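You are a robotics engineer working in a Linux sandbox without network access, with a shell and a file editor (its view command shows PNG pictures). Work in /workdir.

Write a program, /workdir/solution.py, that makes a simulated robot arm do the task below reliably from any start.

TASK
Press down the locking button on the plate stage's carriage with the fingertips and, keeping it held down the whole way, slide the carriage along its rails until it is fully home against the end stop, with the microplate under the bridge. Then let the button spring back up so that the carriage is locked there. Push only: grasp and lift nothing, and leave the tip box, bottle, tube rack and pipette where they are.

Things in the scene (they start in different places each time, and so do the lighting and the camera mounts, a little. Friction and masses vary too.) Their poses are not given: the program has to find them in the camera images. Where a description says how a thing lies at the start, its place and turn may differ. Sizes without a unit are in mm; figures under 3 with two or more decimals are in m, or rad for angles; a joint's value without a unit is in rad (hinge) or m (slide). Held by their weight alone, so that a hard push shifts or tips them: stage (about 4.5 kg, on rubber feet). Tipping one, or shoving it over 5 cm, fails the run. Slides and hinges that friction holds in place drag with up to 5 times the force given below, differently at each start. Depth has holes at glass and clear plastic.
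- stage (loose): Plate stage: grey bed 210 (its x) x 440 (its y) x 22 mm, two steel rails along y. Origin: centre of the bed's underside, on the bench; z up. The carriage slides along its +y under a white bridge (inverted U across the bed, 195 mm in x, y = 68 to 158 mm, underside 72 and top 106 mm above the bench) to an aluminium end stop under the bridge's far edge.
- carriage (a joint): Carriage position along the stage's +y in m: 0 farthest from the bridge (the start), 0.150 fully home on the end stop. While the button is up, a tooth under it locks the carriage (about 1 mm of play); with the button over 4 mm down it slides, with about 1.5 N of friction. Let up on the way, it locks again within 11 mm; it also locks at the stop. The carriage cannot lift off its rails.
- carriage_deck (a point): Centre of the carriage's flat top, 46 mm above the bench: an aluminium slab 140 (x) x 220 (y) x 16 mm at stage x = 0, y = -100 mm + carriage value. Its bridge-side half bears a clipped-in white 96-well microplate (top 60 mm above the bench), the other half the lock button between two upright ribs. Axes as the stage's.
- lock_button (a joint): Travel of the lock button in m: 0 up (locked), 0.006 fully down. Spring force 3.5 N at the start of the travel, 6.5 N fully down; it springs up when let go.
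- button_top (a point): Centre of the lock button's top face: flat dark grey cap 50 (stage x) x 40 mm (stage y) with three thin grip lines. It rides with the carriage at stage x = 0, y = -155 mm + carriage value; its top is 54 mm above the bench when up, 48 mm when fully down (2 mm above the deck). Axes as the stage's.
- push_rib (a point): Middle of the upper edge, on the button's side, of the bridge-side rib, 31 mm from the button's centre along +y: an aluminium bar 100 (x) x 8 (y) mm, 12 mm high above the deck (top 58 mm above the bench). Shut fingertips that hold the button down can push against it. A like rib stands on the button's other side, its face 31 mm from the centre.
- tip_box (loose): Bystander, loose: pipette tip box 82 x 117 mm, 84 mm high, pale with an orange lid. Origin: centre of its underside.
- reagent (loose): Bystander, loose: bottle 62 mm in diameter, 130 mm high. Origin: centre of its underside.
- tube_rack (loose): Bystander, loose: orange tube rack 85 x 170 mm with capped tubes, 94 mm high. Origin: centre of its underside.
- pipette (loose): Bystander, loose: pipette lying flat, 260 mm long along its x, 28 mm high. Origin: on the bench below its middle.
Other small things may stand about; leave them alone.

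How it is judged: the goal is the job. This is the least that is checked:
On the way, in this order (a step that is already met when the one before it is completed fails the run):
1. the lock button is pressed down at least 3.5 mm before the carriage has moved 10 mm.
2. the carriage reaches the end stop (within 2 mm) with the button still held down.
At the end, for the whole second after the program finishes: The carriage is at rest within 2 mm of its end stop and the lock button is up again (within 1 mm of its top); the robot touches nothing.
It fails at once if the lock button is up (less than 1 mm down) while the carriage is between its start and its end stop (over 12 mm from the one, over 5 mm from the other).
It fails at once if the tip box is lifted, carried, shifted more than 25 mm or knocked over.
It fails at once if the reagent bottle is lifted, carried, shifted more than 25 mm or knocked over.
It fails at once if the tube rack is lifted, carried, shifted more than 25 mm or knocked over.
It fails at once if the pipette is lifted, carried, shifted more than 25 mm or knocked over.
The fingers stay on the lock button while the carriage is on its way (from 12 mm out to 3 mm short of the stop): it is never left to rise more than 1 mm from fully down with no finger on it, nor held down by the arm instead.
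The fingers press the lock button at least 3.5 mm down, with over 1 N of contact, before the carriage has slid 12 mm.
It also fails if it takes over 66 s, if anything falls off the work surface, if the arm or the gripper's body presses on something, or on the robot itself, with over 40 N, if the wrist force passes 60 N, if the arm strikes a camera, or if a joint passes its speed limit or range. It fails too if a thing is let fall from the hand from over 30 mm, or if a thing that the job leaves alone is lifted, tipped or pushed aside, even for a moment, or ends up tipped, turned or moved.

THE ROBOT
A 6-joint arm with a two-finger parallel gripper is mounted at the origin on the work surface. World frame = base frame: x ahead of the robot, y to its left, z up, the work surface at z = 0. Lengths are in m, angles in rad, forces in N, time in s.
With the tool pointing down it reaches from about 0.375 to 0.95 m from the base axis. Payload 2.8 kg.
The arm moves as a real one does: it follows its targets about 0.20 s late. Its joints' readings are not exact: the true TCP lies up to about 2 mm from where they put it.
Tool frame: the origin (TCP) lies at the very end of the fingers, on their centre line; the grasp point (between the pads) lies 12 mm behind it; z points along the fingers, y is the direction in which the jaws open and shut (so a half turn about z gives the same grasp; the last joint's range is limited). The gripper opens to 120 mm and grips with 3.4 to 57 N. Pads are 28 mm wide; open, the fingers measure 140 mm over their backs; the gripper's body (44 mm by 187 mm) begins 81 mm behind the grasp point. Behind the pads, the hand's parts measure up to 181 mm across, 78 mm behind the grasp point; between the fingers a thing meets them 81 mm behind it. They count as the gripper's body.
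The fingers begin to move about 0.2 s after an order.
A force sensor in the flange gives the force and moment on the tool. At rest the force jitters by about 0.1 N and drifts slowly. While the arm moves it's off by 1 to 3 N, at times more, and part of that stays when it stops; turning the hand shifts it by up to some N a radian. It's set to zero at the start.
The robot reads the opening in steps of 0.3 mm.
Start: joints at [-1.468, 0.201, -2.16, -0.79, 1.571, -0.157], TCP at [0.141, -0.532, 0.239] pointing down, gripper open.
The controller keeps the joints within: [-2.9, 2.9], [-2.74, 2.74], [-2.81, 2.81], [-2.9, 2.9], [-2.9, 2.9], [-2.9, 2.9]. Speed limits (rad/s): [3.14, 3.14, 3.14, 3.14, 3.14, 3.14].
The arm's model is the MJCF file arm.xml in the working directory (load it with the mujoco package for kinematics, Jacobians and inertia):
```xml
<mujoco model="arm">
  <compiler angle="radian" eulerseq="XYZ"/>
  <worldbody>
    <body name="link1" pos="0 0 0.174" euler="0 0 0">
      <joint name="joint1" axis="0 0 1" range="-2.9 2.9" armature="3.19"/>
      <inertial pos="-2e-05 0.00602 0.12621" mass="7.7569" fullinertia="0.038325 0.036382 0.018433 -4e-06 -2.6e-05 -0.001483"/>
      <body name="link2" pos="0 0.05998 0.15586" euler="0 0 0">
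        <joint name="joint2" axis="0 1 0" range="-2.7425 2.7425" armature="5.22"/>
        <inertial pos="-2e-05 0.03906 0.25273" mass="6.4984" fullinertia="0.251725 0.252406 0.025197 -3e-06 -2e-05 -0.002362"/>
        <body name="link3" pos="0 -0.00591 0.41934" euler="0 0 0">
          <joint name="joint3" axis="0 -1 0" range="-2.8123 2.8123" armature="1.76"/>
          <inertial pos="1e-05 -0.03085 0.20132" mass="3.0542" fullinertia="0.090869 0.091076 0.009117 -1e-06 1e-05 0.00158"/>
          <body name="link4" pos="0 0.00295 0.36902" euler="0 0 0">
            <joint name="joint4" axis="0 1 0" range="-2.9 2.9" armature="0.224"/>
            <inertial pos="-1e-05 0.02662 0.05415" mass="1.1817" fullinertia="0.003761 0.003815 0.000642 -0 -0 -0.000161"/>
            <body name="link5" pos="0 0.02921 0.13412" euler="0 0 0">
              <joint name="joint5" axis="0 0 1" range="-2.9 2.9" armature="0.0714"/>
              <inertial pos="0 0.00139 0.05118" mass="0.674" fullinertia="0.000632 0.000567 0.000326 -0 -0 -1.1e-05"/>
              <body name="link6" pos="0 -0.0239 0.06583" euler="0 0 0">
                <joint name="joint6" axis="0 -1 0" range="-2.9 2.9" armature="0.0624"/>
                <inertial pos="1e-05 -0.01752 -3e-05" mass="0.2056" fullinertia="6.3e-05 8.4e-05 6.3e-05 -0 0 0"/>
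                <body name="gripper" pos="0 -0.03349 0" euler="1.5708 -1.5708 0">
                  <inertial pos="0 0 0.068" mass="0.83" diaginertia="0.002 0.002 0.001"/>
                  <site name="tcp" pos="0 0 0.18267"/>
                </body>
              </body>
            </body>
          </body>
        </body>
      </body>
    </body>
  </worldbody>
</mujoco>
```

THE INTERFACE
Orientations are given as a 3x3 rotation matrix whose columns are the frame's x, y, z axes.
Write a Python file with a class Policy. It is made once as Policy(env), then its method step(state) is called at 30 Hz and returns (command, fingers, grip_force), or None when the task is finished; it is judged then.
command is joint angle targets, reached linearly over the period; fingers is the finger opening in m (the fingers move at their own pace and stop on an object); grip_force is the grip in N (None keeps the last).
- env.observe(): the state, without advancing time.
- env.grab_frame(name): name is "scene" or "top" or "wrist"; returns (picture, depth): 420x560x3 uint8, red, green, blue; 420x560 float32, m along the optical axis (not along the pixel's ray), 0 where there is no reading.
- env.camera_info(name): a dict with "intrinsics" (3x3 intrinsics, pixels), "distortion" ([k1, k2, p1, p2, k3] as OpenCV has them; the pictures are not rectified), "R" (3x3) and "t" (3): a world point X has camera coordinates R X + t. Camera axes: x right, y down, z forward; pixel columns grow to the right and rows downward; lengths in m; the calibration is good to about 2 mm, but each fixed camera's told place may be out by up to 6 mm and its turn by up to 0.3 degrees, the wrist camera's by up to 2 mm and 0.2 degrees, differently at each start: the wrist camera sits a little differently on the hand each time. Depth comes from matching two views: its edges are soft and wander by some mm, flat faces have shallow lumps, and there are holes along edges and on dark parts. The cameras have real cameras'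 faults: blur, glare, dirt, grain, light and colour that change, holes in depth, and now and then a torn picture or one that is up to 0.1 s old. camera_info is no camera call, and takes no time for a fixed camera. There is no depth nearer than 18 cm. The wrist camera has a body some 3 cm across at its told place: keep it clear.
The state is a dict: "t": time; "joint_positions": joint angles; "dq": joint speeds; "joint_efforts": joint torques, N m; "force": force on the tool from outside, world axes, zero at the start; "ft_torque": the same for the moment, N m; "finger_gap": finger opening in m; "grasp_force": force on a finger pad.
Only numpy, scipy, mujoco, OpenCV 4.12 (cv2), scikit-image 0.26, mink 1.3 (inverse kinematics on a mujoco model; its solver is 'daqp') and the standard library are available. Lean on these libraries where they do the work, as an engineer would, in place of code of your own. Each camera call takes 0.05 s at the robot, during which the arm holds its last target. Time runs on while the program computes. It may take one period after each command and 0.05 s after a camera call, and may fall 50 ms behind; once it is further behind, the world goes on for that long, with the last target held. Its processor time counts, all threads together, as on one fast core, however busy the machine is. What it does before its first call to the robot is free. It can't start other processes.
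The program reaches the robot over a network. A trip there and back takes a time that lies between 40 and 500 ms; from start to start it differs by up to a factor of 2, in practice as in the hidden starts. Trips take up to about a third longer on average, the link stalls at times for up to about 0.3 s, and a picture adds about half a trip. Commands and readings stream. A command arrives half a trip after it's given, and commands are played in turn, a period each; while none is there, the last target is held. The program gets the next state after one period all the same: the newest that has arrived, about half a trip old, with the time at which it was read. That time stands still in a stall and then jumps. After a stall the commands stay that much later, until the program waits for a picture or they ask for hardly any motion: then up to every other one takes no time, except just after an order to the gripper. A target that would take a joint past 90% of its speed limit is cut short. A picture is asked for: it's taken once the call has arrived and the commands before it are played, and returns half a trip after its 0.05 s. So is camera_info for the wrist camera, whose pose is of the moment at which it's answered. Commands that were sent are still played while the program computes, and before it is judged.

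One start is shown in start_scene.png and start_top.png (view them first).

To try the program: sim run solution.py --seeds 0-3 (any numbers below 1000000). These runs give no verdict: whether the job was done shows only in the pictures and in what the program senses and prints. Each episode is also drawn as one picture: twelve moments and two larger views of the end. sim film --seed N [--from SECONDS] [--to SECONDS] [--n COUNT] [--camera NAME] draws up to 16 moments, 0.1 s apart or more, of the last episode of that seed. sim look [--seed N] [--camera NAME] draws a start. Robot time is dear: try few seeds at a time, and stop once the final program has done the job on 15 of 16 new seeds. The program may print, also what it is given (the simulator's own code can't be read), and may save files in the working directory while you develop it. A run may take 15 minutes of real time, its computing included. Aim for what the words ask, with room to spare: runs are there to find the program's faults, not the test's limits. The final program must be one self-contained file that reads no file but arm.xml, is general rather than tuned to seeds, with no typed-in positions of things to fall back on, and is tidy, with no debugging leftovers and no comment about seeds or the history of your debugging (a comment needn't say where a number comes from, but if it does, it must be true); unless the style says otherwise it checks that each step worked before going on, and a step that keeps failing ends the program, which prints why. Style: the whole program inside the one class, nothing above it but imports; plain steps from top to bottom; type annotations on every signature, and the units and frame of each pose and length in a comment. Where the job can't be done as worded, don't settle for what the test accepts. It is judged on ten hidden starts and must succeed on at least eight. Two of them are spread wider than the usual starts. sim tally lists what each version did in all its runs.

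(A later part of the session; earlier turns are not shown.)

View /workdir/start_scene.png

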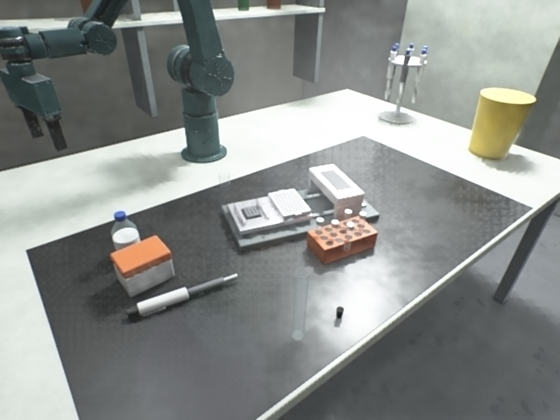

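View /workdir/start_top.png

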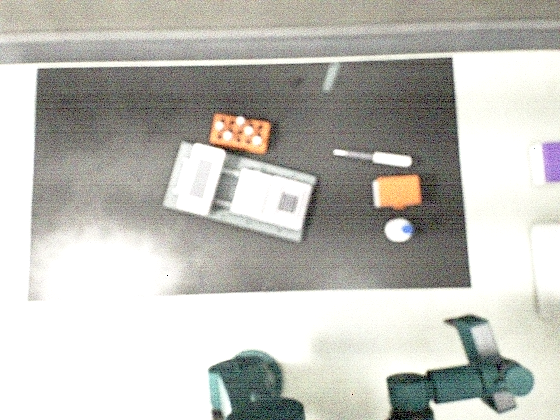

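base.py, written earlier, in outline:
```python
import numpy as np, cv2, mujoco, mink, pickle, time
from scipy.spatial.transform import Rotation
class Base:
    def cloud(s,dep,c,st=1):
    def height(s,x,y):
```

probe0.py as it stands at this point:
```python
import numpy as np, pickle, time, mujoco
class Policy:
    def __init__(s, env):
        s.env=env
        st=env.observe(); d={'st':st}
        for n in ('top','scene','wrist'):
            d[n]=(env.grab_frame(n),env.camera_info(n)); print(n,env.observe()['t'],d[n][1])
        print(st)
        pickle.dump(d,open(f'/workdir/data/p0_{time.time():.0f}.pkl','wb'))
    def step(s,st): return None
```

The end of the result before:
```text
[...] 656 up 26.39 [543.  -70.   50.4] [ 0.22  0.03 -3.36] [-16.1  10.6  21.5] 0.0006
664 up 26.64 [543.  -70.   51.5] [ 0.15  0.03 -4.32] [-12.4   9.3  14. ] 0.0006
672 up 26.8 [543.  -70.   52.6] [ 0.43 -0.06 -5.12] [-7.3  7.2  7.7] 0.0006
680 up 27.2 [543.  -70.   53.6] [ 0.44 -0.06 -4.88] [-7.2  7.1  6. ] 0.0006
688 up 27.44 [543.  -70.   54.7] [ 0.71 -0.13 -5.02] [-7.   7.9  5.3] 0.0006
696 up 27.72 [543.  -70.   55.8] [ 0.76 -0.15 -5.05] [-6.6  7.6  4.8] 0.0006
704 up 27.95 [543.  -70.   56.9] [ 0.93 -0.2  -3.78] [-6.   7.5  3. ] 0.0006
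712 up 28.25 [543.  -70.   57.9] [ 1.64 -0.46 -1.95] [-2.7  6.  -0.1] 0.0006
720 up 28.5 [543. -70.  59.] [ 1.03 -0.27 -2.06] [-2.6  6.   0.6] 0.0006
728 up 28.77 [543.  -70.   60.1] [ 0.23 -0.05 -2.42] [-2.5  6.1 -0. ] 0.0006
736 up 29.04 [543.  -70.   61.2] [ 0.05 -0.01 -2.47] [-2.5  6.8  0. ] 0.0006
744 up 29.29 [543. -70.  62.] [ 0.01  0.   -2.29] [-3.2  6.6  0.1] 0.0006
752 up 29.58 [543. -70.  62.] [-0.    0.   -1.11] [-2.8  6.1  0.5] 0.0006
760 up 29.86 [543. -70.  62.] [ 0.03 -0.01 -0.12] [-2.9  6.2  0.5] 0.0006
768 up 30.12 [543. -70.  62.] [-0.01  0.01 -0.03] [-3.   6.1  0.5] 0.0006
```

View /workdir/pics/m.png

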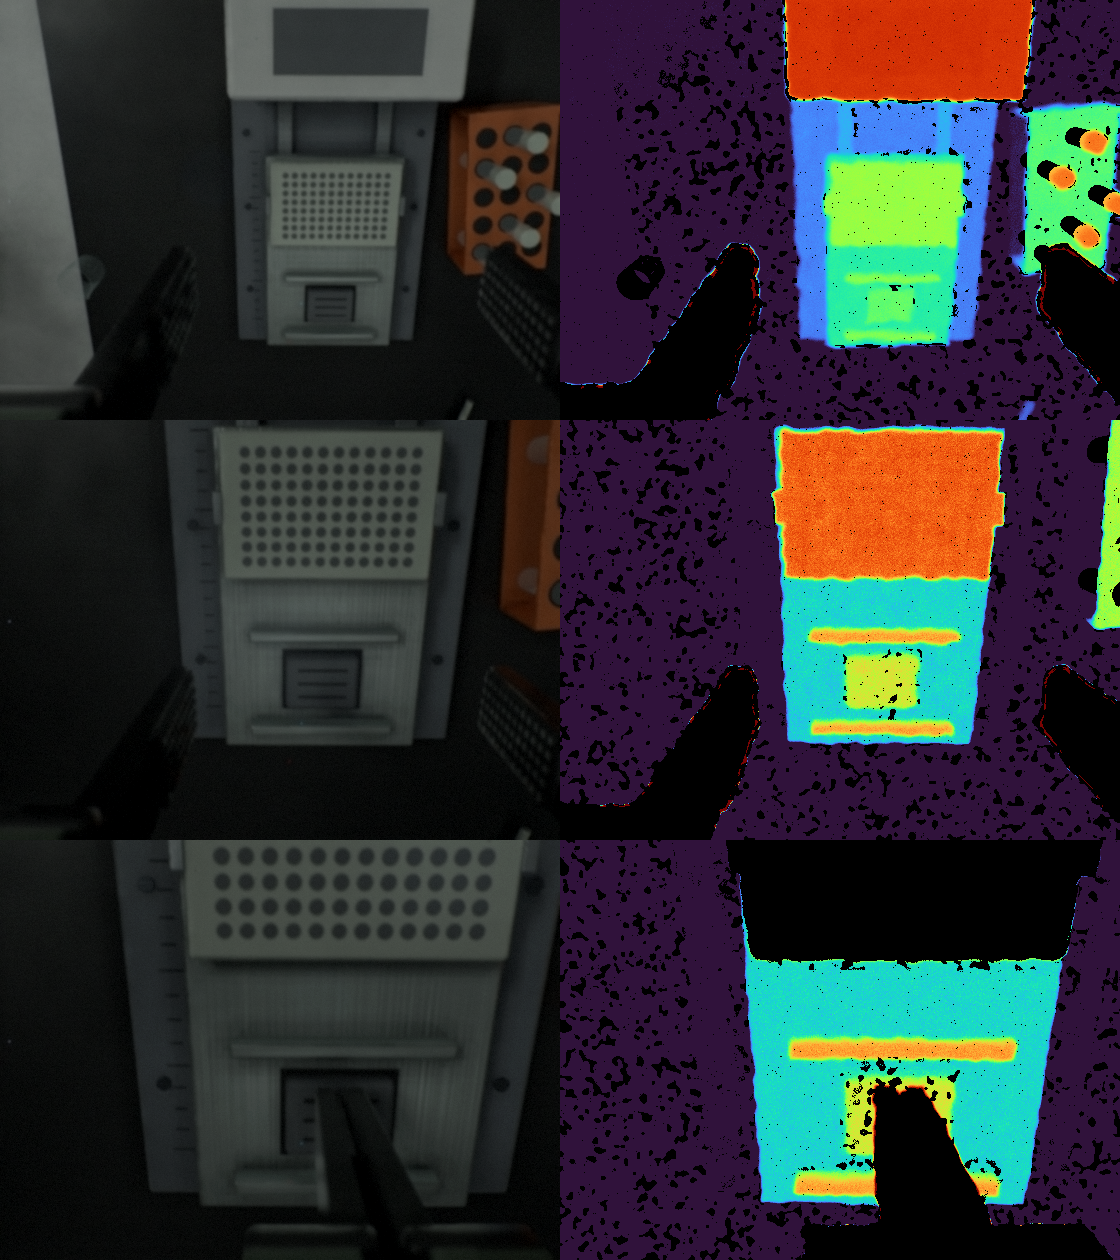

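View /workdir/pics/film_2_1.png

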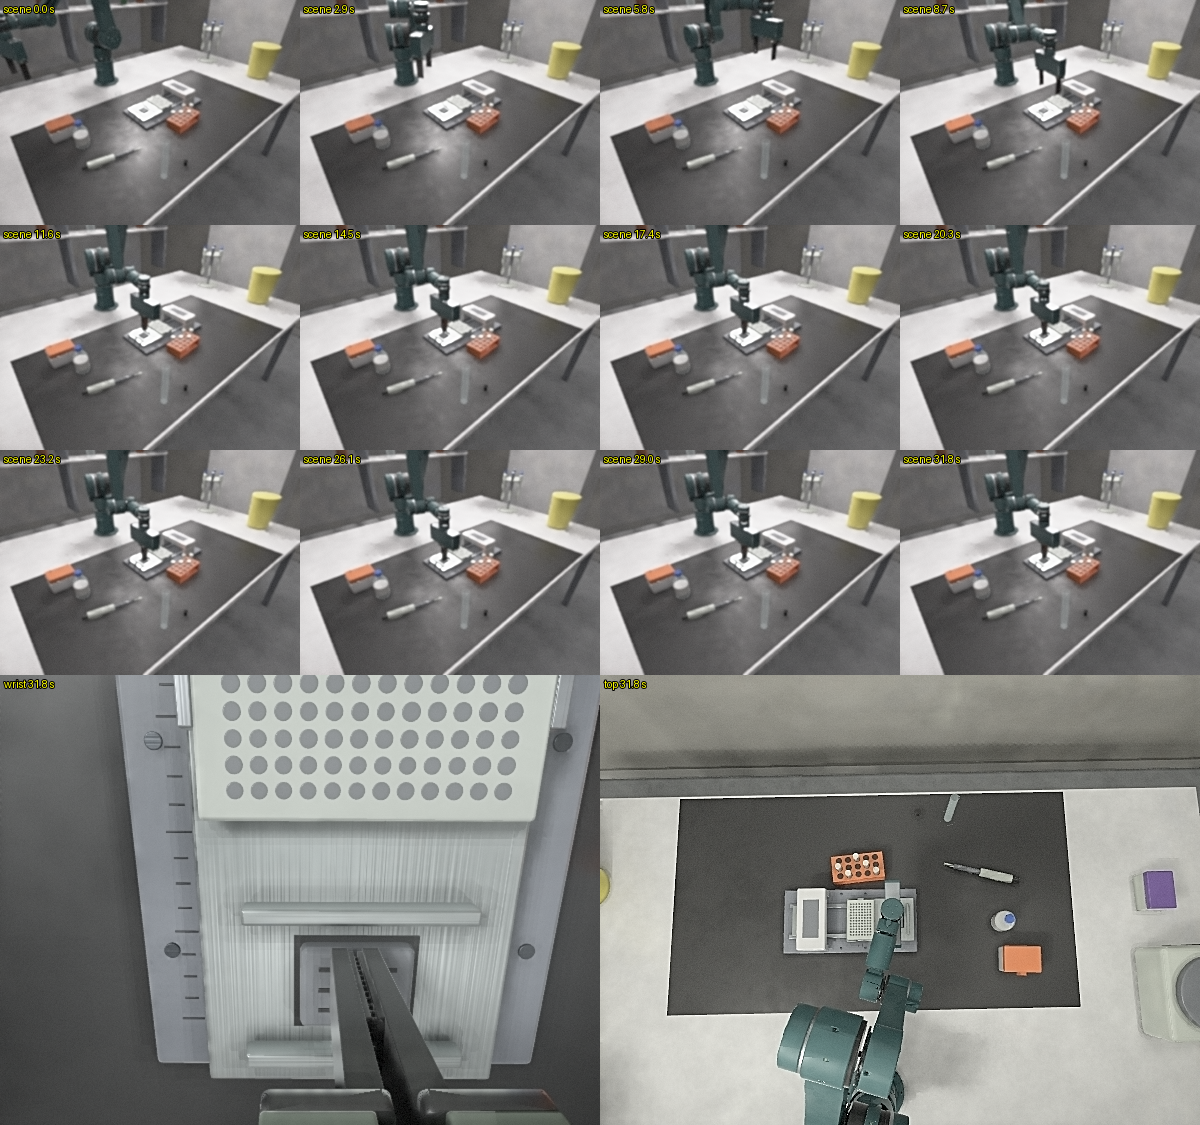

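```bash
cd /workdir; cat > v3.py <<'E'
from base import *
import glob,sys
np.set_printoptions(precision=2,suppress=True,linewidth=220)
d=pickle.load(open(sorted(glob.glob('data/p1*'))[-1],'rb'));b=Base()
m=mujoco.MjModel.from_xml_path('arm.xml');D=mujoco.MjData(m)
for i,(tag,st,q) in enumerate(d['log']):
    if i>440 and i%5==0:
        D.qpos[:]=st['joint_positions'];mujoco.mj_forward(m,D);J=np.zeros((3,6));mujoco.mj_jacSite(m,D,J,None,0)
        print(i,round(st['t'],2),round(D.site_xpos[0][2]*1e3,2),(q-st['joint_positions'])[:4]*1e3,(st['joint_efforts']-D.qfrc_bias)[:4],st['force'],st['ft_torque'])
print(J)
# orthographic maps
x0,y0,yaw=d['coarse'];out=[]
for k in ('a','b'):
    (im,dep),c,st=d[k];P=b.cloud(dep,c)-[x0,y0,0]
    for name,sel in (('deck',(abs(P[:,0])<.05)&(abs(P[:,1]+.10)<.008)),('plate',(abs(P[:,0])<.05)&(abs(P[:,1]+.04)<.02)),('btn',(abs(P[:,0])<.015)&(abs(P[:,1]+.155)<.01))): print(k,name,np.median(P[sel,2])*1e3,P[sel,2].std()*1e3)
    sel=(abs(P[:,0])<.02)&(P[:,2]<.15)
    print([(y,round(np.median(P[s,2])*1e3)) for y in range(-230,170,2) if (s:=sel&(abs(P[:,1]*1e3-y)<1)).any()])
    for yy in (-.04,-.1,.03):
      sel=(abs(P[:,1]-yy)<.005)&(P[:,2]<.15)
      print(yy,[(y,round(np.median(P[s,2])*1e3)) for y in range(-120,120,3) if (s:=sel&(abs(P[:,0]*1e3-y)<1)).any()])
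E
python v3.py
```

```text
445 19.36 54.66 [ 0.    3.15  0.26 -2.84] [-10.02  17.61   6.48  -2.98] [-2.78  5.72  0.63] [0.03 0.   0.07]
450 19.52 54.32 [ 0.    3.2   0.35 -2.89] [-10.01  17.62   6.65  -3.  ] [-2.76  5.09  0.87] [0.02 0.02 0.06]
455 19.62 54.11 [-0.    3.6   0.45 -3.24] [-10.03  17.61   6.79  -2.99] [-3.03  5.5   0.75] [0.03 0.02 0.08]
460 19.86 53.59 [-0.    3.15  0.54 -2.84] [-10.01  17.62   7.36  -2.99] [-3.12  5.19  0.49] [0.02 0.02 0.08]
465 20.02 53.32 [-0.02  3.29  0.69 -2.66] [-10.    18.05   7.86  -2.92] [-4.01  5.74  1.51] [0.07 0.16 0.09]
470 20.16 53.21 [-0.05  3.79  0.87 -2.66] [-10.06  19.01   8.49  -2.81] [-5.31  6.34  3.72] [0.14 0.43 0.08]
475 20.36 52.74 [-0.04  3.42  0.83 -2.39] [-10.14  18.98   9.5   -2.66] [-5.58  6.3   3.47] [0.13 0.35 0.08]
480 20.49 52.34 [-0.04  3.43  0.4  -3.37] [-10.2   18.77   8.33  -3.09] [-5.47  6.33  3.98] [0.17 0.54 0.08]
485 20.69 51.95 [-0.05  3.16  0.43 -2.87] [-10.35  18.84   8.49  -2.9 ] [-5.92  5.53  4.81] [0.21 0.62 0.09]
490 20.86 51.64 [-0.06  3.19  0.5  -2.74] [-10.44  18.97   8.85  -2.86] [-5.96  5.5   4.54] [0.19 0.6  0.08]
495 20.98 51.42 [-0.06  3.51  0.57 -2.94] [-10.51  19.04   9.13  -2.82] [-5.49  5.97  4.95] [0.2  0.6  0.07]
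500 21.19 51.0 [-0.06  3.23  0.6  -2.58] [-10.64  19.19   9.8   -2.74] [-5.09  6.02  5.22] [0.19 0.55 0.07]
505 21.32 50.66 [-0.06  3.33  0.25 -3.39] [-10.72  18.92   8.64  -3.04] [-6.22  6.58  5.34] [0.25 0.75 0.08]
510 21.52 50.28 [-0.08  3.15  0.18 -3.18] [-10.75  19.05   8.7   -2.95] [-6.55  6.9   5.84] [0.26 0.79 0.07]
515 21.69 49.98 [-0.08  3.2   0.25 -3.07] [-10.73  19.18   8.86  -2.88] [-6.75  7.24  6.17] [0.26 0.77 0.08]
520 21.86 49.68 [-0.08  3.26  0.33 -2.97] [-10.73  19.27   9.08  -2.85] [-6.58  7.54  6.54] [0.25 0.75 0.08]
525 22.02 49.39 [-0.08  3.35  0.41 -2.89] [-10.73  19.35   9.29  -2.79] [-6.83  7.01  5.73] [0.24 0.76 0.08]
530 22.16 49.13 [-0.07  3.54  0.49 -2.92] [-10.72  19.43   9.47  -2.76] [-6.39  7.05  6.11] [0.25 0.74 0.08]
535 22.36 48.76 [-0.07  3.39  0.56 -2.59] [-10.73  19.53   9.75  -2.71] [-6.27  6.92  6.73] [0.24 0.71 0.08]
540 22.52 48.47 [-0.07  3.48  0.65 -2.51] [-10.72  19.63   9.94  -2.65] [-6.51  6.71  6.93] [0.25 0.71 0.08]
545 22.69 48.05 [-0.08  3.37  0.3  -3.13] [-10.73  19.41   8.8   -3.03] [-7.12  7.33  7.22] [0.3  0.91 0.08]
550 22.82 47.77 [-0.09  3.59  0.26 -3.49] [-10.72  19.59   8.71  -2.81] [-7.11  7.42  7.14] [0.31 0.96 0.06]
555 23.02 47.41 [-0.09  3.4   0.39 -2.96] [-10.72  19.59   9.03  -2.86] [-7.72  7.91  7.76] [0.32 0.95 0.07]
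560 23.18 47.21 [-0.13  3.65  0.56 -2.73] [-10.74  20.23   9.26  -2.74] [-8.86  8.24  9.51] [0.39 1.21 0.07]
565 23.3 47.17 [-0.16  3.73  0.76 -2.19] [-10.73  21.09   9.41  -2.64] [-10.     9.05  11.86] [0.47 1.55 0.06]
570 23.53 47.1 [-0.23  3.09  1.03 -0.45] [-10.72  22.69   9.72  -2.43] [-13.05   9.64  16.61] [0.65 2.22 0.05]
575 23.68 47.06 [-0.27  2.7   1.19  0.61] [-10.74  23.58   9.9   -2.32] [-15.12  10.12  19.68] [0.76 2.63 0.02]
580 23.86 47.04 [-0.3   2.45  1.31  1.31] [-10.73  24.16   9.99  -2.28] [-16.22  10.65  21.29] [0.82 2.91 0.02]
585 24.02 47.03 [-0.3   2.41  1.33  1.43] [-10.74  24.27  10.01  -2.27] [-15.8   10.72  21.34] [0.84 2.94 0.02]
590 24.19 47.03 [-0.3   2.4   1.33  1.45] [-10.74  24.27  10.01  -2.26] [-16.18  10.53  21.41] [0.84 2.95 0.01]
595 24.32 47.03 [-0.3   2.4   1.33  1.45] [-10.74  24.3    9.99  -2.29] [-15.99  11.18  21.76] [0.83 2.94 0.04]
600 24.5 47.03 [-0.3   2.4   1.33  1.45] [-10.71  24.29  10.    -2.27] [-16.1   10.81  21.25] [0.83 2.95 0.03]
605 24.7 47.03 [-0.3   2.4   1.33  1.45] [-10.74  24.29  10.01  -2.28] [-16.15  10.69  21.57] [0.84 2.96 0.02]
610 24.85 47.03 [-0.31  2.4   1.33  1.45] [-10.74  24.28  10.    -2.29] [-15.55  10.28  21.54] [0.83 2.95 0.02]
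615 25.02 47.03 [-0.31  2.4   1.33  1.45] [-10.73  24.29  10.02  -2.28] [-15.96  10.71  21.7 ] [0.83 2.95 0.01]
620 25.18 47.03 [-0.3   2.4   1.33  1.45] [-10.73  24.29  10.    -2.27] [-16.2   10.68  21.33] [0.83 2.96 0.02]
625 25.34 47.03 [-0.3   1.18  1.18  2.52] [-10.72  24.28  10.01  -2.28] [-16.    10.62  21.42] [0.84 2.95 0.02]
630 25.52 47.03 [-0.3  -0.85  0.94  4.31] [-10.74  24.28  10.01  -2.28] [-16.28  10.64  21.47] [0.83 2.97 0.03]
635 25.69 47.03 [-0.3  -2.88  0.7   6.1 ] [-10.72  22.39   9.92  -2.1 ] [-15.87  10.75  21.37] [0.84 2.95 0.03]
640 25.8 47.03 [-0.3  -4.91  0.47  7.89] [-10.73  18.5    9.72  -1.69] [-15.96  10.67  21.51] [0.83 2.95 0.01]
645 26.02 47.03 [-0.3  -6.94  0.24  9.69] [-10.72   8.22   9.14  -0.34] [-16.1   10.74  21.19] [0.82 2.94 0.02]
650 26.12 47.03 [-0.3  -8.96  0.01 11.5 ] [-10.73   3.91   8.9    0.27] [-15.91  10.59  21.53] [0.83 2.95 0.02]
655 26.36 47.03 [ -0.3  -10.99  -0.21  13.3 ] [-10.72  -7.61   8.26   1.89] [-15.78  10.9   21.13] [0.84 2.94 0.02]
660 26.52 47.04 [ -0.3  -12.98  -0.43  15.04] [-10.72 -11.73   7.85   2.94] [-15.4   10.69  20.93] [0.8  2.88 0.02]
665 26.68 47.17 [ -0.19 -14.17  -0.87  14.93] [-10.73 -13.93   7.44   2.96] [-11.38   8.82  12.59] [0.57 1.92 0.05]
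670 26.8 47.43 [ -0.06 -15.6   -1.8   15.51] [-10.74 -16.09   7.12   3.09] [-7.28  7.19  7.72] [0.34 0.97 0.06]
675 26.98 48.1 [ -0.14 -15.62  -1.82  15.48] [-10.74 -15.59   6.68   3.05] [-7.42  7.57  6.32] [0.29 0.95 0.08]
680 27.2 48.75 [ -0.1  -15.6   -1.94  15.12] [-10.73 -15.93   6.29   2.96] [-7.19  7.11  5.98] [0.3  0.96 0.07]
685 27.35 49.28 [ -0.09 -16.27  -2.28  15.77] [-10.71 -16.03   5.98   3.04] [-6.94  7.22  6.17] [0.28 0.85 0.08]
690 27.51 49.94 [ -0.1  -16.46  -2.43  15.97] [-10.72 -15.96   5.62   3.01] [-6.66  7.23  5.09] [0.26 0.84 0.08]
695 27.69 50.62 [ -0.1  -16.36  -2.54  15.57] [-10.73 -16.17   5.2    2.92] [-7.    7.49  5.23] [0.29 0.85 0.09]
700 27.81 51.33 [ -0.06 -16.38  -2.99  15.2 ] [-10.79 -17.8    3.85   3.21] [-5.81  7.68  5.02] [0.21 0.55 0.09]
705 27.98 53.53 [ -0.08 -11.9   -3.21  10.36] [-10.95 -16.55   0.43   2.95] [-3.19  6.53  0.2 ] [0.02 0.04 0.08]
710 28.17 55.41 [ 0.08 -9.1  -3.52  8.37] [-10.93 -17.17  -3.77   3.01] [-2.66  6.22  0.2 ] [0.01 0.03 0.07]
715 28.35 56.62 [-0.04 -7.81 -3.64  7.35] [-10.9  -17.35  -8.17   2.99] [-2.22  6.06  0.37] [0.02 0.01 0.07]
720 28.5 56.97 [-0.04 -7.71 -2.39  7.21] [-10.89 -17.32  -7.54   2.98] [-2.61  6.    0.62] [0.04 0.02 0.07]
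725 28.68 57.39 [ 0.01 -7.52 -1.26  6.99] [-10.9  -17.49  -7.75   2.98] [-2.97  6.03 -0.06] [0.02 0.02 0.09]
730 28.86 58.02 [-0.   -7.28 -0.85  6.73] [-10.92 -17.52  -7.75   2.99] [-3.07  6.35  0.12] [0.01 0.03 0.08]
735 29.01 58.59 [-0.01 -7.48 -0.72  6.89] [-10.94 -17.52  -7.76   2.97] [-2.5   6.99  0.23] [0.03 0.01 0.08]
740 29.19 59.31 [ 0.   -7.27 -0.62  6.7 ] [-10.91 -17.52  -7.77   2.97] [-2.36  6.89 -0.3 ] [0.02 0.01 0.08]
745 29.32 59.81 [ 0.   -6.56 -0.54  6.05] [-10.91 -17.53  -7.77   2.98] [-2.94  6.63  0.09] [0.02 0.01 0.08]
750 29.53 60.69 [ 0.   -3.94 -0.3   3.64] [-10.91 -17.52  -7.76   2.97] [-2.39  6.6   0.52] [0.02 0.01 0.08]
755 29.68 61.29 [-0.   -2.12 -0.15  1.96] [-10.92 -17.54  -7.75   2.99] [-2.42  6.56  0.27] [0.01 0.01 0.08]
760 29.86 61.88 [ 0.   -0.42 -0.04  0.5 ] [-10.92 -17.11  -7.81   2.97] [-2.87  6.15  0.5 ] [0.02 0.01 0.08]
765 29.98 61.96 [ 0.   -0.12  0.    0.13] [-10.91 -17.33  -7.77   2.98] [-3.1   5.93 -0.14] [0.02 0.04 0.08]
770 30.18 61.98 [ 0.   -0.04  0.01  0.01] [-10.92 -17.42  -7.78   2.98] [-3.54  6.14 -0.29] [0.01 0.01 0.09]
[[ 0.07 -0.26  0.58 -0.23  0.07 -0.  ]
 [ 0.54  0.08 -0.17  0.07  0.23  0.  ]
 [ 0.   -0.54  0.28 -0.2   0.    0.  ]]
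a deck 44.22868208025381 2.3672434746766684
a plate 58.62610061937297 16.44541622873307
a btn 51.49837367838874 1.172542903186024
[(-230, 30), (-228, 32), (-226, 33), (-224, 36), (-222, 39), (-220, 39), (-218, 43), (-216, 43), (-214, 46), (-212, 47), (-210, 48), (-208, 50), (-206, 51), (-204, 53), (-202, 54), (-200, 54), (-198, 53), (-196, 49), (-194, 44), (-192, 44), (-190, 44), (-188, 46), (-186, 48), (-184, 49), (-182, 51), (-180, 52), (-178, 52), (-176, 52), (-174, 52), (-172, 52), (-170, 52), (-168, 51), (-166, 52), (-164, 51), (-162, 52), (-160, 51), (-158, 51), (-156, 52), (-154, 52), (-152, 52), (-150, 52), (-148, 51), (-146, 50), (-144, 47), (-142, 45), (-140, 46), (-138, 48), (-136, 50), (-134, 52), (-132, 54), (-130, 55), (-128, 54), (-126, 50), (-124, 45), (-122, 44), (-120, 44), (-118, 44), (-116, 44), (-114, 44), (-112, 44), (-110, 44), (-108, 44), (-106, 44), (-104, 44), (-102, 44), (-100, 44), (-98, 45), (-96, 47), (-94, 49), (-92, 51), (-90, 54), (-88, 57), (-86, 58), (-84, 58), (-82, 58), (-80, 58), (-78, 58), (-76, 58), (-74, 59), (-72, 59), (-70, 59), (-68, 59), (-66, 59), (-64, 59), (-62, 59), (-60, 59), (-58, 59), (-56, 58), (-54, 59), (-52, 58), (-50, 59), (-48, 58), (-46, 58), (-44, 59), (-42, 59), (-40, 59), (-38, 58), (-36, 59), (-34, 59), (-32, 59), (-30, 59), (-28, 58), (-26, 58), (-24, 59), (-22, 58), (-20, 58), (-18, 59), (-16, 59), (-14, 59), (-12, 59), (-10, 59), (-8, 59), (-6, 57), (-4, 52), (-2, 45), (0, 40), (2, 21), (4, 19), (6, 20), (8, 20), (10, 20), (12, 20), (14, 20), (16, 20), (18, 20), (20, 20), (22, 20), (24, 20), (26, 20), (28, 20), (30, 20), (32, 20), (34, 20), (36, 20), (38, 20), (40, 20), (42, 20), (44, 20), (46, 20), (48, 21), (50, 25), (52, 34), (54, 47), (56, 61), (58, 89), (60, 98), (62, 103), (64, 104), (66, 104), (68, 104), (70, 104), (72, 104), (74, 104), (76, 104), (78, 105), (80, 105), (82, 105), (84, 105), (86, 105), (88, 105), (90, 105), (92, 105), (94, 105), (96, 105), (98, 106), (100, 105), (102, 106), (104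, 106), (106, 106), (108, 106), (110, 105), (112, 105), (114, 105), (116, 105), (118, 105), (120, 105), (122, 105), (124, 105), (126, 105), (128, 105), (130, 105), (132, 105), (134, 104)]
-0.04 [(-120, -2), (-117, -1), (-114, -1), (-111, -1), (-108, -1), (-105, 3), (-102, 10), (-99, 17), (-96, 20), (-93, 21), (-90, 20), (-87, 20), (-84, 20), (-81, 21), (-78, 20), (-75, 20), (-72, 21), (-69, 31), (-66, 55), (-63, 57), (-60, 58), (-57, 59), (-54, 58), (-51, 58), (-48, 58), (-45, 58), (-42, 58), (-39, 58), (-36, 58), (-33, 58), (-30, 58), (-27, 58), (-24, 58), (-21, 58), (-18, 59), (-15, 59), (-12, 58), (-9, 58), (-6, 58), (-3, 58), (0, 58), (3, 58), (6, 59), (9, 59), (12, 59), (15, 59), (18, 59), (21, 59), (24, 59), (27, 59), (30, 59), (33, 59), (36, 59), (39, 59), (42, 59), (45, 59), (48, 59), (51, 59), (54, 59), (57, 59), (60, 59), (63, 58), (66, 58), (69, 57), (72, 53), (75, 45), (78, 28), (81, 23), (84, 21), (87, 20), (90, 21), (93, 20), (96, 20), (99, 20), (102, 20), (105, 19), (108, 15), (111, 9), (114, 3), (117, 0)]
-0.1 [(-120, -2), (-117, -1), (-114, -1), (-111, -1), (-108, 1), (-105, 9), (-102, 17), (-99, 20), (-96, 21), (-93, 20), (-90, 20), (-87, 20), (-84, 20), (-81, 20), (-78, 20), (-75, 20), (-72, 22), (-69, 25), (-66, 36), (-63, 43), (-60, 45), (-57, 45), (-54, 45), (-51, 44), (-48, 45), (-45, 44), (-42, 44), (-39, 44), (-36, 44), (-33, 44), (-30, 45), (-27, 45), (-24, 44), (-21, 44), (-18, 44), (-15, 44), (-12, 44), (-9, 43), (-6, 44), (-3, 44), (0, 44), (3, 44), (6, 44), (9, 44), (12, 45), (15, 45), (18, 45), (21, 44), (24, 44), (27, 44), (30, 45), (33, 44), (36, 44), (39, 45), (42, 45), (45, 45), (48, 44), (51, 44), (54, 44), (57, 43), (60, 45), (63, 45), (66, 45), (69, 45), (72, 40), (75, 35), (78, 28), (81, 21), (84, 20), (87, 20), (90, 20), (93, 20), (96, 20), (99, 19), (102, 19), (105, 17), (108, 14), (111, 9), (114, 4), (117, -1)]
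0.03 [(-120, -2), (-117, -1), (-111, -2), (-108, 0), (-105, 5), (-102, 14), (-99, 19), (-96, 20), (-93, 20), (-90, 20), (-87, 21), (-84, 21), (-81, 20), (-78, 20), (-75, 20), (-72, 20), (-69, 20), (-66, 20), (-63, 20), (-60, 20), (-57, 20), (-54, 22), (-51, 27), (-48, 28), (-45, 28), (-42, 28), (-39, 24), (-36, 20), (-33, 20), (-30, 20), (-27, 21), (-24, 20), (-21, 20), (-18, 20), (-15, 20), (-12, 20), (-9, 20), (-6, 20), (-3, 20), (0, 20), (3, 20), (6, 20), (9, 20), (12, 20), (15, 20), (18, 20), (21, 20), (24, 20), (27, 21), (30, 20), (33, 20), (36, 20), (39, 20), (42, 20), (45, 21), (48, 26), (51, 28), (54, 28), (57, 28), (60, 25), (63, 21), (66, 20), (69, 20), (72, 20), (75, 21), (78, 20), (81, 20), (84, 20), (87, 21), (90, 21), (93, 20), (96, 20), (99, 20), (102, 21), (105, 20), (108, 16), (111, 11), (114, 6), (117, 0)]
b deck 44.27297549880528 1.362937071084707
b plate 58.93594857670273 0.7444194781751284
b btn 52.00910700037025 1.7623275297617091
[(-230, 28), (-228, 30), (-226, 33), (-224, 36), (-222, 38), (-220, 41), (-218, 42), (-216, 44), (-214, 44), (-212, 45), (-210, 47), (-208, 48), (-206, 51), (-204, 53), (-202, 55), (-200, 56), (-198, 55), (-196, 49), (-194, 44), (-192, 44), (-190, 45), (-188, 47), (-186, 49), (-184, 51), (-182, 52), (-180, 52), (-178, 52), (-176, 52), (-174, 52), (-172, 52), (-170, 52), (-168, 52), (-166, 52), (-164, 52), (-162, 52), (-160, 52), (-158, 52), (-156, 52), (-154, 52), (-152, 52), (-150, 52), (-148, 52), (-146, 49), (-144, 45), (-142, 44), (-140, 45), (-138, 47), (-136, 50), (-134, 54), (-132, 56), (-130, 56), (-128, 55), (-126, 48), (-124, 44), (-122, 44), (-120, 44), (-118, 44), (-116, 44), (-114, 44), (-112, 44), (-110, 44), (-108, 44), (-106, 44), (-104, 44), (-102, 44), (-100, 44), (-98, 44), (-96, 44), (-94, 46), (-92, 50), (-90, 55), (-88, 58), (-86, 58), (-84, 59), (-82, 59), (-80, 59), (-78, 59), (-76, 59), (-74, 59), (-72, 59), (-70, 59), (-68, 59), (-66, 59), (-64, 59), (-62, 59), (-60, 59), (-58, 59), (-56, 59),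 (-54, 59), (-52, 59), (-50, 59), (-48, 59), (-46, 59), (-44, 59), (-42, 59), (-40, 59), (-38, 59), (-36, 59), (-34, 59), (-32, 59), (-30, 59), (-28, 59), (-26, 59), (-24, 59), (-22, 59), (-20, 59), (-18, 59), (-16, 59), (-14, 59), (-12, 59), (-10, 59), (-8, 59), (-6, 58), (-4, 52), (-2, 45), (0, 37), (2, 27), (4, 21), (6, 20)]
-0.04 [(-120, -2), (-117, -1), (-114, -1), (-111, -1), (-108, 2), (-105, 8), (-102, 15), (-99, 19), (-96, 20), (-93, 20), (-90, 20), (-87, 20), (-84, 20), (-81, 20), (-78, 20), (-75, 21), (-72, 30), (-69, 45), (-66, 54), (-63, 58), (-60, 58), (-57, 59), (-54, 59), (-51, 59), (-48, 59), (-45, 59), (-42, 59), (-39, 59), (-36, 59), (-33, 58), (-30, 59), (-27, 59), (-24, 59), (-21, 59), (-18, 59), (-15, 59), (-12, 59), (-9, 59), (-6, 59), (-3, 59), (0, 59), (3, 59), (6, 59), (9, 59), (12, 59), (15, 59), (18, 59), (21, 59), (24, 59), (27, 59), (30, 59), (33, 59), (36, 59), (39, 59), (42, 59), (45, 59), (48, 59), (51, 59), (54, 59), (57, 59), (60, 59), (63, 59), (66, 58), (69, 58), (72, 53), (75, 45), (78, 32), (81, 27), (84, 25), (87, 21), (90, 20), (93, 20), (96, 20), (99, 20), (102, 20), (105, 19), (108, 16), (111, 9), (114, 5), (117, 0)]
-0.1 [(-120, -1), (-117, -2), (-114, -1), (-111, -1), (-108, 1), (-105, 10), (-102, 16), (-99, 20), (-96, 20), (-93, 20), (-90, 20), (-87, 20), (-84, 21), (-81, 20), (-78, 20), (-75, 20), (-72, 22), (-69, 32), (-66, 41), (-63, 44), (-60, 44), (-57, 44), (-54, 44), (-51, 44), (-48, 44), (-45, 44), (-42, 44), (-39, 44), (-36, 44), (-33, 44), (-30, 44), (-27, 44), (-24, 44), (-21, 44), (-18, 44), (-15, 44), (-12, 44), (-9, 44), (-6, 44), (-3, 44), (0, 44), (3, 44), (6, 45), (9, 44), (12, 44), (15, 44), (18, 44), (21, 44), (24, 44), (27, 44), (30, 44), (33, 44), (36, 44), (39, 44), (42, 44), (45, 44), (48, 44), (51, 44), (54, 44), (57, 44), (60, 44), (63, 44), (66, 44), (69, 44), (72, 42), (75, 36), (78, 30), (81, 23), (84, 20), (90, 20), (93, 21), (96, 21), (99, 20), (102, 20), (105, 19), (108, 15), (111, 10), (114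, 5), (117, 0)]
0.03 []
```

```bash
cd /workdir; cat > solution.py <<'E'
from collections import deque
from collections.abc import Generator, Iterator
from typing import Any

import cv2
import mink
import mujoco
import numpy as np
from scipy import ndimage, optimize, special
from scipy.spatial.transform import Rotation


class Policy:
    """Hold the plate stage's lock button down with shut fingertips and slide the carriage home.

    Units are m, rad, N and s. The world frame is the robot's base frame. The stage frame has its
    origin under the middle of the bed, y along the rails towards the bridge and z up.
    Every step of the job is a generator that yields once per control period.
    """

    PERIOD = 1 / 30  # s
    GRIP = 30.0  # N, keeps the empty fingers shut

    # The stage, in the stage frame (m), with the carriage at its start.
    STROKE = 0.150
    BUTTON_Y = -0.155
    BUTTON_TOP = 0.054
    BUTTON_TRAVEL = 0.006
    RIB_FROM_BUTTON = 0.031

    # The hand's places, in the stage frame (m).
    FINGER_HALF_WIDTH = 0.014
    RIB_GAP = 0.006  # left between the fingertips and the push rib on landing
    SURVEY = np.array([-0.02, -0.02, 0.30])  # TCP from which the wrist camera sees most of the stage
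    HOVER_Z = 0.15  # TCP height from which it sees the button closely

    # Contact.
    TOUCH_FORCE = 2.0  # N, less than the button's preload
    HOLD_FORCE = 13.0  # N, twice the spring's force with the button fully down
    STOP_FORCE = 7.0  # N over the sliding drag: the carriage is on its end stop
    JAM_FORCE = 24.0  # N along the rails
    ADMITTANCE = 0.00008  # m/s per N, low enough for stiff contact over a slow link
    SLIDE_SPEED = 0.014  # m/s
    CREEP_SPEED = 0.002  # m/s

    # Dry friction of joints 1 to 4 (N m) and their servos' stiffness (N m/rad), from logged efforts.
    JOINT_FRICTION = np.array([10.7, 17.5, 7.7, 3.0])
    SERVO_STIFFNESS = np.array([3800.0, 3800.0, 1900.0, 600.0])

    def __init__(self, env: Any) -> None:
        self.model = mujoco.MjModel.from_xml_path("arm.xml")
        self.data = mujoco.MjData(self.model)
        self.ik_state = mink.Configuration(self.model)
        self.ik_task = mink.FrameTask("tcp", "site", position_cost=1.0, orientation_cost=0.5)

        self.env = env
        self.state = env.observe()
        self.joints = np.array(self.state["joint_positions"])  # rad, where the joints should be
        self.lead = np.zeros(6)  # rad, added to them to overcome joint friction
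        self.drive = np.zeros(4)  # way joints 1 to 4 are being driven, -1 to 1
        self.drive_at_touch = np.zeros(4)
        self.forces: deque[np.ndarray] = deque(maxlen=4)  # N, world axes, the latest readings
        self.force_zero = np.zeros(3)  # N, world axes

        self.origin = np.zeros(3)  # m, the stage frame's origin in the world frame
        self.yaw = 0.0  # rad, its turn about world z
        self.carriage = 0.0  # m along the stage's y
        self.hand_turn = 0.0  # rad about the stage's z: 0 has the wrist camera on the bridge's side
        self.target = np.zeros(3)  # m, stage frame, where the TCP should be
        self.job = self.run()

    def step(self, state: dict[str, Any]) -> tuple[np.ndarray, float, float] | None:
        self.state = state
        self.forces.append(np.array(state["force"]))
        try:
            next(self.job)
        except StopIteration:
            return None
        except RuntimeError as reason:
            print(f"Stopped: {reason}")
            return None
        return self.joints + self.lead, 0.0, self.GRIP

    # ------------------------------------------------------------------ the job

    def run(self) -> Iterator[None]:
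        self.find_stage()
        yield from self.go_to_survey()
        self.look_at_stage(fit_yaw=True, fit_carriage=False)
        yield from self.move_to(self.over_button(self.HOVER_Z), 1.5)
        self.look_at_stage(fit_yaw=False, fit_carriage=False)

        for _ in range(2):
            pressed = yield from self.press_button()
            if pressed:
                yield from self.slide_home()
            yield from self.release_button()
            button_depth = self.look_at_stage(fit_yaw=False, fit_carriage=True)
            print(f"Carriage seen at {self.carriage * 1e3:.1f} mm, button {button_depth * 1e3:.1f} mm down.")
            if abs(self.carriage - self.STROKE) < 0.004 and button_depth < 0.002:
                print("Done: the carriage is home and locked.")
                return
        raise RuntimeError("the carriage is not home and locked after two tries")

    def go_to_survey(self) -> Iterator[None]:
        """Swing over the stage, with the jaws' opening direction across the rails."""
        x, y, _ = self.to_world(self.SURVEY)
        bearing = np.arctan2(y, x)  # rad, world frame
        last_joint = (bearing - self.yaw + np.pi / 2) % (2 * np.pi) - np.pi
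        if abs(last_joint) > 2.5:
            self.hand_turn = np.pi
            last_joint -= np.copysign(np.pi, last_joint)
        guess = np.array([bearing, *self.joints[1:5], last_joint])
        start, end = self.joints, self.solve_joints(self.SURVEY, guess, 30)
        for share in self.ease(max(2.0, 1.6 * np.abs(end - start).max())):
            self.joints = start + share * (end - start)
            yield
        yield from self.settle()

    def press_button(self) -> Generator[None, None, bool]:
        """Press the button fully down; tell whether it went down as a button should."""
        yield from self.move_to(self.over_button(self.BUTTON_TOP + 0.012), 1.5)
        self.force_zero = np.mean(self.forces, axis=0)

        # Feel for the button's top.
        while self.force()[2] < self.TOUCH_FORCE:
            if self.target[2] < self.BUTTON_TOP - 0.012:
                print("Felt no button.")
                return False
            if self.force()[2] < self.TOUCH_FORCE / 2:
                self.drive_at_touch = self.friction_share()
            self.target[2] -= 0.004 * self.PERIOD
            self.joints = self.solve_joints(self.target, self.joints)
            yield
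        touch_z = self.tcp()[2]  # m, stage frame
        self.drive = self.drive_at_touch.copy()

        # Run through its travel, then build up the holding force.
        while self.target[2] > touch_z - self.BUTTON_TRAVEL and self.force()[2] < self.HOLD_FORCE:
            yield from self.push(np.array([0.0, 0.0, -0.003]))
        for _ in range(round(5.0 / self.PERIOD)):
            if self.force()[2] > self.HOLD_FORCE - 2.0:
                depth = touch_z - self.tcp()[2]
                print(f"Pressed {depth * 1e3:.1f} mm with {self.force()[2]:.1f} N.")
                return bool(self.tcp()[2] < self.BUTTON_TOP - 0.002)
            yield from self.push(self.holding_velocity())
        print("The button did not bottom out.")
        return False

    def slide_home(self) -> Iterator[None]:
        """Slide along the rails, holding the button down, until the end stop is felt.

        The fingertips may carry the carriage by friction or slip on to the rib, so the stop comes
        up to RIB_GAP later than the stroke alone says.
        """
        home_y = self.target[1] + self.STROKE - self.carriage  # m, stage frame, TCP without slip
        drags = [0.0]  # N
        speed = 0.0  # m/s
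        while True:
            _, along, up = self.force()
            resistance = -along
            if self.tcp()[1] < home_y - 0.005:
                drags.append(resistance)
            elif resistance > np.median(drags[-90:]) + self.STOP_FORCE:
                print(f"End stop felt with {resistance:.1f} N.")
                break
            if resistance > self.JAM_FORCE:
                print(f"The carriage jammed with {resistance:.1f} N.")
                break
            if self.target[1] > home_y + self.RIB_GAP + 0.015:
                print("Felt no end stop.")
                break
            wanted = np.clip(home_y - 0.002 - self.target[1], self.CREEP_SPEED, self.SLIDE_SPEED)
            wanted *= np.interp(up - self.HOLD_FORCE, [-6.0, -3.0, 5.0, 12.0], [0.2, 1.0, 1.0, 0.2])
            speed += np.clip(wanted - speed, -0.03 * self.PERIOD, 0.006 * self.PERIOD)
            yield from self.push(self.holding_velocity() + [0.0, speed, 0.0])
        self.carriage = min(self.STROKE, self.STROKE + self.tcp()[1] - home_y)

    def release_button(self) -> Iterator[None]:
        """Rise straight up, so that the carriage stays on its stop until the button has locked it."""
        clear_z = self.target[2] + 0.016  # m, stage frame
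        while self.target[2] < clear_z:
            yield from self.push(np.array([0.0, 0.0, 0.008]))
        self.joints, self.lead = self.joints + self.lead, np.zeros(6)
        yield from self.move_to(self.over_button(self.HOVER_Z), 1.5)

    # ------------------------------------------------------------------ seeing

    def find_stage(self) -> None:
        """Find the stage roughly, by matching its height map to the top camera's at every turn."""
        cell = 0.006  # m
        corner, shape = np.array([0.0, -0.8]), (200, 266)  # the map's corner (m, world frame) and cells
        reach = 42  # cells from the template's middle to its edge
        grid = np.mgrid[-reach:reach + 1, -reach:reach + 1] * cell
        for _ in range(3):
            points = self.point_cloud("top", 1)
            points = points[points[:, 2] > -0.05]
            bins = [corner[i] + cell * np.arange(shape[i] + 1) for i in range(2)]
            counts = np.histogram2d(*points.T[:2], bins)[0]
            sums = np.histogram2d(*points.T[:2], bins, weights=np.minimum(points[:, 2], 0.15))[0]
            nearest = ndimage.distance_transform_edt(counts == 0, return_distances=False, return_indices=True)
            heights = (sums / np.maximum(counts, 1))[tuple(nearest)].astype(np.float32)

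            matches = []
            for yaw in np.radians(np.arange(-180, 180, 4)):
                x, y = self.unturn(*grid, yaw)
                mask = ((np.abs(x) < 0.12) & (np.abs(y) < 0.235)).astype(np.float32)
                template = self.stage_height(x, y, 0.0, 0.0, cell / 2).astype(np.float32)
                errors = cv2.matchTemplate(heights, template, cv2.TM_SQDIFF, mask=mask) / mask.sum()
                row, column = np.unravel_index(errors.argmin(), errors.shape)
                matches.append((errors[row, column], row, column, yaw))
            error, row, column, self.yaw = min(matches)
            self.origin[:2] = corner + cell * (np.array([row, column]) + reach + 0.5)
            if error < 0.022 ** 2:
                return
        raise RuntimeError("the top camera shows nothing like the stage")

    def look_at_stage(self, fit_yaw: bool, fit_carriage: bool) -> float:
        """Refine the stage's pose with the wrist camera; return how far the button is down (m)."""
        free = np.array([True, True, True, fit_yaw, fit_carriage, True])

        def misfit(change: np.ndarray, points: np.ndarray, blur: float) -> np.ndarray:
            values = np.zeros(6)  # stage frame: x, y, z, yaw, carriage, button
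            values[free] = change
            x, y, z = (points - values[:3]).T
            return z - self.stage_height(*self.unturn(x, y, values[3]), self.carriage + values[4], values[5], blur)

        for _ in range(3):
            points = (self.point_cloud("wrist", 4) - self.origin) @ self.stage_axes()
            points = points[(np.abs(points) < [0.125, 0.24, 0.12]).all(axis=1)]
            if len(points) < 1000:
                continue
            change = np.zeros(free.sum())
            for blur, noise in ((0.005, 0.008), (0.0015, 0.002)):
                fit = optimize.least_squares(misfit, change, args=(points, blur), loss="soft_l1",
                                             f_scale=noise, xtol=1e-3, ftol=1e-4, max_nfev=20)
                change = fit.x
            if np.mean(np.abs(fit.fun) < 0.004) > 0.7:
                values = np.zeros(6)
                values[free] = change
                self.origin = self.to_world(values[:3])
                self.yaw += values[3]
                self.carriage += values[4]
                return float(values[5])
        raise RuntimeError("what the wrist camera sees does not fit the stage")

    def point_cloud(self, camera: str, stride: int) -> np.ndarray:
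        """Depth readings of every stride-th pixel as points (m, world frame)."""
        _, depth = self.env.grab_frame(camera)
        info = self.env.camera_info(camera)
        rows, columns = np.array(np.nonzero(depth[::stride, ::stride] > 0)) * stride
        if len(rows) == 0:
            return np.zeros((0, 3))
        pixels = np.column_stack([columns, rows]).astype(float)[:, None]
        rays = cv2.undistortPoints(pixels, info["intrinsics"], info["distortion"])[:, 0]
        points = np.column_stack([rays, np.ones(len(rays))]) * depth[rows, columns, None]
        return (points - info["t"]) @ info["R"]

    def stage_height(self, x: np.ndarray, y: np.ndarray, carriage: float, button: float, blur: float) -> np.ndarray:
        """Height of the stage's top at x, y, with edges softened by blur (all m, stage frame)."""
        button_y = self.BUTTON_Y + carriage
        blocks = (  # width in x, length in y, middle in y, top
            (0.210, 0.440, 0.0, 0.022),  # bed
            (0.140, 0.220, -0.100 + carriage, 0.046),  # deck
            (0.128, 0.086, -0.037 + carriage, 0.060),  # microplate
            (0.100, 0.008, button_y - 0.035, 0.058),  # rear rib
            (0.100, 0.008, button_y + 0.035, 0.058),  # push rib
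            (0.050, 0.040, button_y, self.BUTTON_TOP - button),  # button
            (0.195, 0.090, 0.113, 0.106),  # bridge
        )
        height = np.zeros_like(x)
        for width, length, middle, top in blocks:
            inside = np.minimum(width / 2 - np.abs(x), length / 2 - np.abs(y - middle))
            height += (top - height) * special.expit(inside / blur)
        return height

    # ------------------------------------------------------------------ moving

    def move_to(self, end: np.ndarray, duration: float) -> Iterator[None]:
        """Move the TCP through free space in a straight line to end (m, stage frame), and settle."""
        start = self.tcp(self.joints)
        for share in self.ease(duration):
            self.target = start + share * (end - start)
            self.joints = self.solve_joints(self.target, self.joints)
            yield
        yield from self.settle()

    def settle(self) -> Iterator[None]:
        for _ in range(round(3.0 / self.PERIOD)):
            yield
            error = np.abs(self.state["joint_positions"] - self.joints).max()  # rad
            if error < 0.002 and np.abs(self.state["dq"]).max() < 0.01:
                return
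        raise RuntimeError("the arm did not reach its target")

    def push(self, velocity: np.ndarray) -> Iterator[None]:
        """Move in contact for one period at velocity (m/s, stage frame).

        In contact the servos keep the friction torque they had at the touch, so a joint that
        reverses would stick for some mm at the TCP. Its target is led by most of that dead band.
        """
        self.target = self.target + velocity * self.PERIOD
        joints = self.solve_joints(self.target, self.joints)
        self.drive = np.clip(self.drive + (joints - self.joints)[:4] / 0.0004, -1.0, 1.0)
        self.lead[:4] = 0.85 * (self.drive - self.drive_at_touch) * self.JOINT_FRICTION / self.SERVO_STIFFNESS
        self.joints = joints
        yield

    def holding_velocity(self) -> np.ndarray:
        """Velocity (m/s, stage frame) that keeps the holding force and eases force across the rails."""
        across, _, up = self.force()
        return self.ADMITTANCE * np.array([across, 0.0, up - self.HOLD_FORCE])

    def friction_share(self) -> np.ndarray:
        """Efforts of joints 1 to 4 beyond gravity, as shares (-1 to 1) of their dry friction."""
        self.data.qpos[:] = self.state["joint_positions"]
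        mujoco.mj_forward(self.model, self.data)
        return np.clip((self.state["joint_efforts"] - self.data.qfrc_bias)[:4] / self.JOINT_FRICTION, -1.0, 1.0)

    def solve_joints(self, position: np.ndarray, guess: np.ndarray, rounds: int = 2) -> np.ndarray:
        """Joint angles (rad) for the TCP at position (m, stage frame), pointing down."""
        hand = Rotation.from_euler("xz", [np.pi, self.yaw + self.hand_turn + np.pi / 2]).as_matrix()
        self.ik_task.set_target(
            mink.SE3.from_rotation_and_translation(mink.SO3.from_matrix(hand), self.to_world(position)))
        self.ik_state.update(guess)
        for _ in range(rounds):
            self.ik_state.integrate_inplace(mink.solve_ik(self.ik_state, [self.ik_task], 1.0, "daqp", 1e-5), 1.0)
        if np.linalg.norm(self.ik_task.compute_error(self.ik_state)) > 0.002:
            raise RuntimeError("the stage is out of the arm's reach")
        return self.ik_state.q.copy()

    def ease(self, duration: float) -> np.ndarray:
        """Shares of the way (0 to 1), one per period, of a minimum-jerk move of duration (s)."""
        time = np.linspace(0.0, 1.0, round(duration / self.PERIOD) + 1)[1:]
        return time ** 3 * (10 - 15 * time + 6 * time ** 2)

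    # ------------------------------------------------------------------ frames

    def over_button(self, height: float) -> np.ndarray:
        """The point at height over where the fingertips land on the button (m, stage frame)."""
        rib_y = self.BUTTON_Y + self.carriage + self.RIB_FROM_BUTTON
        return np.array([0.0, rib_y - self.RIB_GAP - self.FINGER_HALF_WIDTH, height])

    def tcp(self, joints: np.ndarray | None = None) -> np.ndarray:
        """The TCP (m, stage frame) at the given joint angles (rad), or else at those last read."""
        self.data.qpos[:] = self.state["joint_positions"] if joints is None else joints
        mujoco.mj_kinematics(self.model, self.data)
        return (self.data.site("tcp").xpos - self.origin) @ self.stage_axes()

    def force(self) -> np.ndarray:
        """Smoothed contact force on the fingertips (N, stage axes)."""
        return (np.mean(self.forces, axis=0) - self.force_zero) @ self.stage_axes()

    def stage_axes(self) -> np.ndarray:
        """The stage's axes as columns, in the world frame."""
        return Rotation.from_euler("z", self.yaw).as_matrix()

    def to_world(self, point: np.ndarray) -> np.ndarray:
        """A point (m) of the stage frame in the world frame."""
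        return self.origin + self.stage_axes() @ point

    @staticmethod
    def unturn(x: np.ndarray, y: np.ndarray, yaw: float) -> tuple[np.ndarray, np.ndarray]:
        """Coordinates x, y (m) in a frame that is turned by yaw (rad) about z."""
        return np.cos(yaw) * x + np.sin(yaw) * y, np.cos(yaw) * y - np.sin(yaw) * x
E
cat > wrap.txt <<'E'

import pickle, time as _t
class _Env:
    def __init__(s,e): s.e=e; s.frames=[]
    def observe(s): return s.e.observe()
    def grab_frame(s,n): s.f=s.e.grab_frame(n); return s.f
    def camera_info(s,n): c=s.e.camera_info(n); s.frames.append((n,s.f,c)); return c
class Policy(Core):
    def __init__(s,env):
        super().__init__(_Env(env)); s.log=[]
    def look_at_stage(s,**k):
        r=super().look_at_stage(**k); print('look',round(s.state['t'],1),(s.origin*1e3).round(1),round(np.degrees(s.yaw),2),round(s.carriage*1e3,1),round(r*1e3,1)); return r
    def step(s,st):
        r=super().step(st)
        g=s.job; ph=g.gi_yieldfrom.__name__ if getattr(g,'gi_yieldfrom',None) else ''
        s.log.append(dict(ph=ph,st=st,q=s.joints.copy(),lead=s.lead.copy(),tg=s.target.copy(),tcp=s.tcp(),f=s.force(),drive=s.drive.copy()))
        if r is None:
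            fn=f'/workdir/data/r_{_t.time():.2f}_{s.origin[0]*1e3:.0f}.pkl'; print(fn)
            pickle.dump(dict(log=s.log,frames=s.env.frames,origin=s.origin,yaw=s.yaw),open(fn,'wb'))
        return r
E
cat > mk.sh <<'E'
sed 's/^class Policy:/class Core:/' solution.py | cat - wrap.txt > dev.py
E
cat > off.py <<'E'
import pickle,glob,numpy as np,time
from solution import Policy
d=pickle.load(open(sorted(glob.glob('data/p1*'))[-1],'rb'))
class E:
    k='top'
    def observe(s): return d['top'][2]
    def grab_frame(s,n): return d[s.k][0]
    def camera_info(s,n): return d[s.k][1]
e=E();p=Policy(e);t=time.process_time();p.find_stage();print(p.origin,p.yaw,time.process_time()-t)
for k in('a','a2','b','b2','c'):
    e.k=k;t=time.process_time();r=p.look_at_stage(True,False);print(k,p.origin*1e3,np.degrees(p.yaw),r*1e3,time.process_time()-t)
p.state=d['top'][2];g=p.go_to_survey()
for i in range(80): next(g)
print(p.joints)
E
python off.py
```

```text
[0.543 0.085 0.   ] 0.0 0.7552191130000001
a [545.82187972  73.42152655  -1.25164999] 0.12590276260462638 1.0115807583047898 0.06849537400000028
a2 [545.83605482  73.30955729  -1.22712015] 0.0791166997792859 1.0411700945837192 0.06119134500000012
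b [545.27180311  74.56044049  -1.1047236 ] -0.01165367104938785 0.7002324644484722 0.07004885799999983
b2 [545.50809781  74.54228296  -1.11092402] -0.13276566193931616 0.5574554158935802 0.05935504000000025
c [544.40790041  73.83085894  -1.4294655 ] 0.05850447985564084 -0.49147603868927076 0.04987416900000019
[-0.0620562   0.0401977  -2.13674189 -0.60614693  1.57079656 -1.63387729]
```

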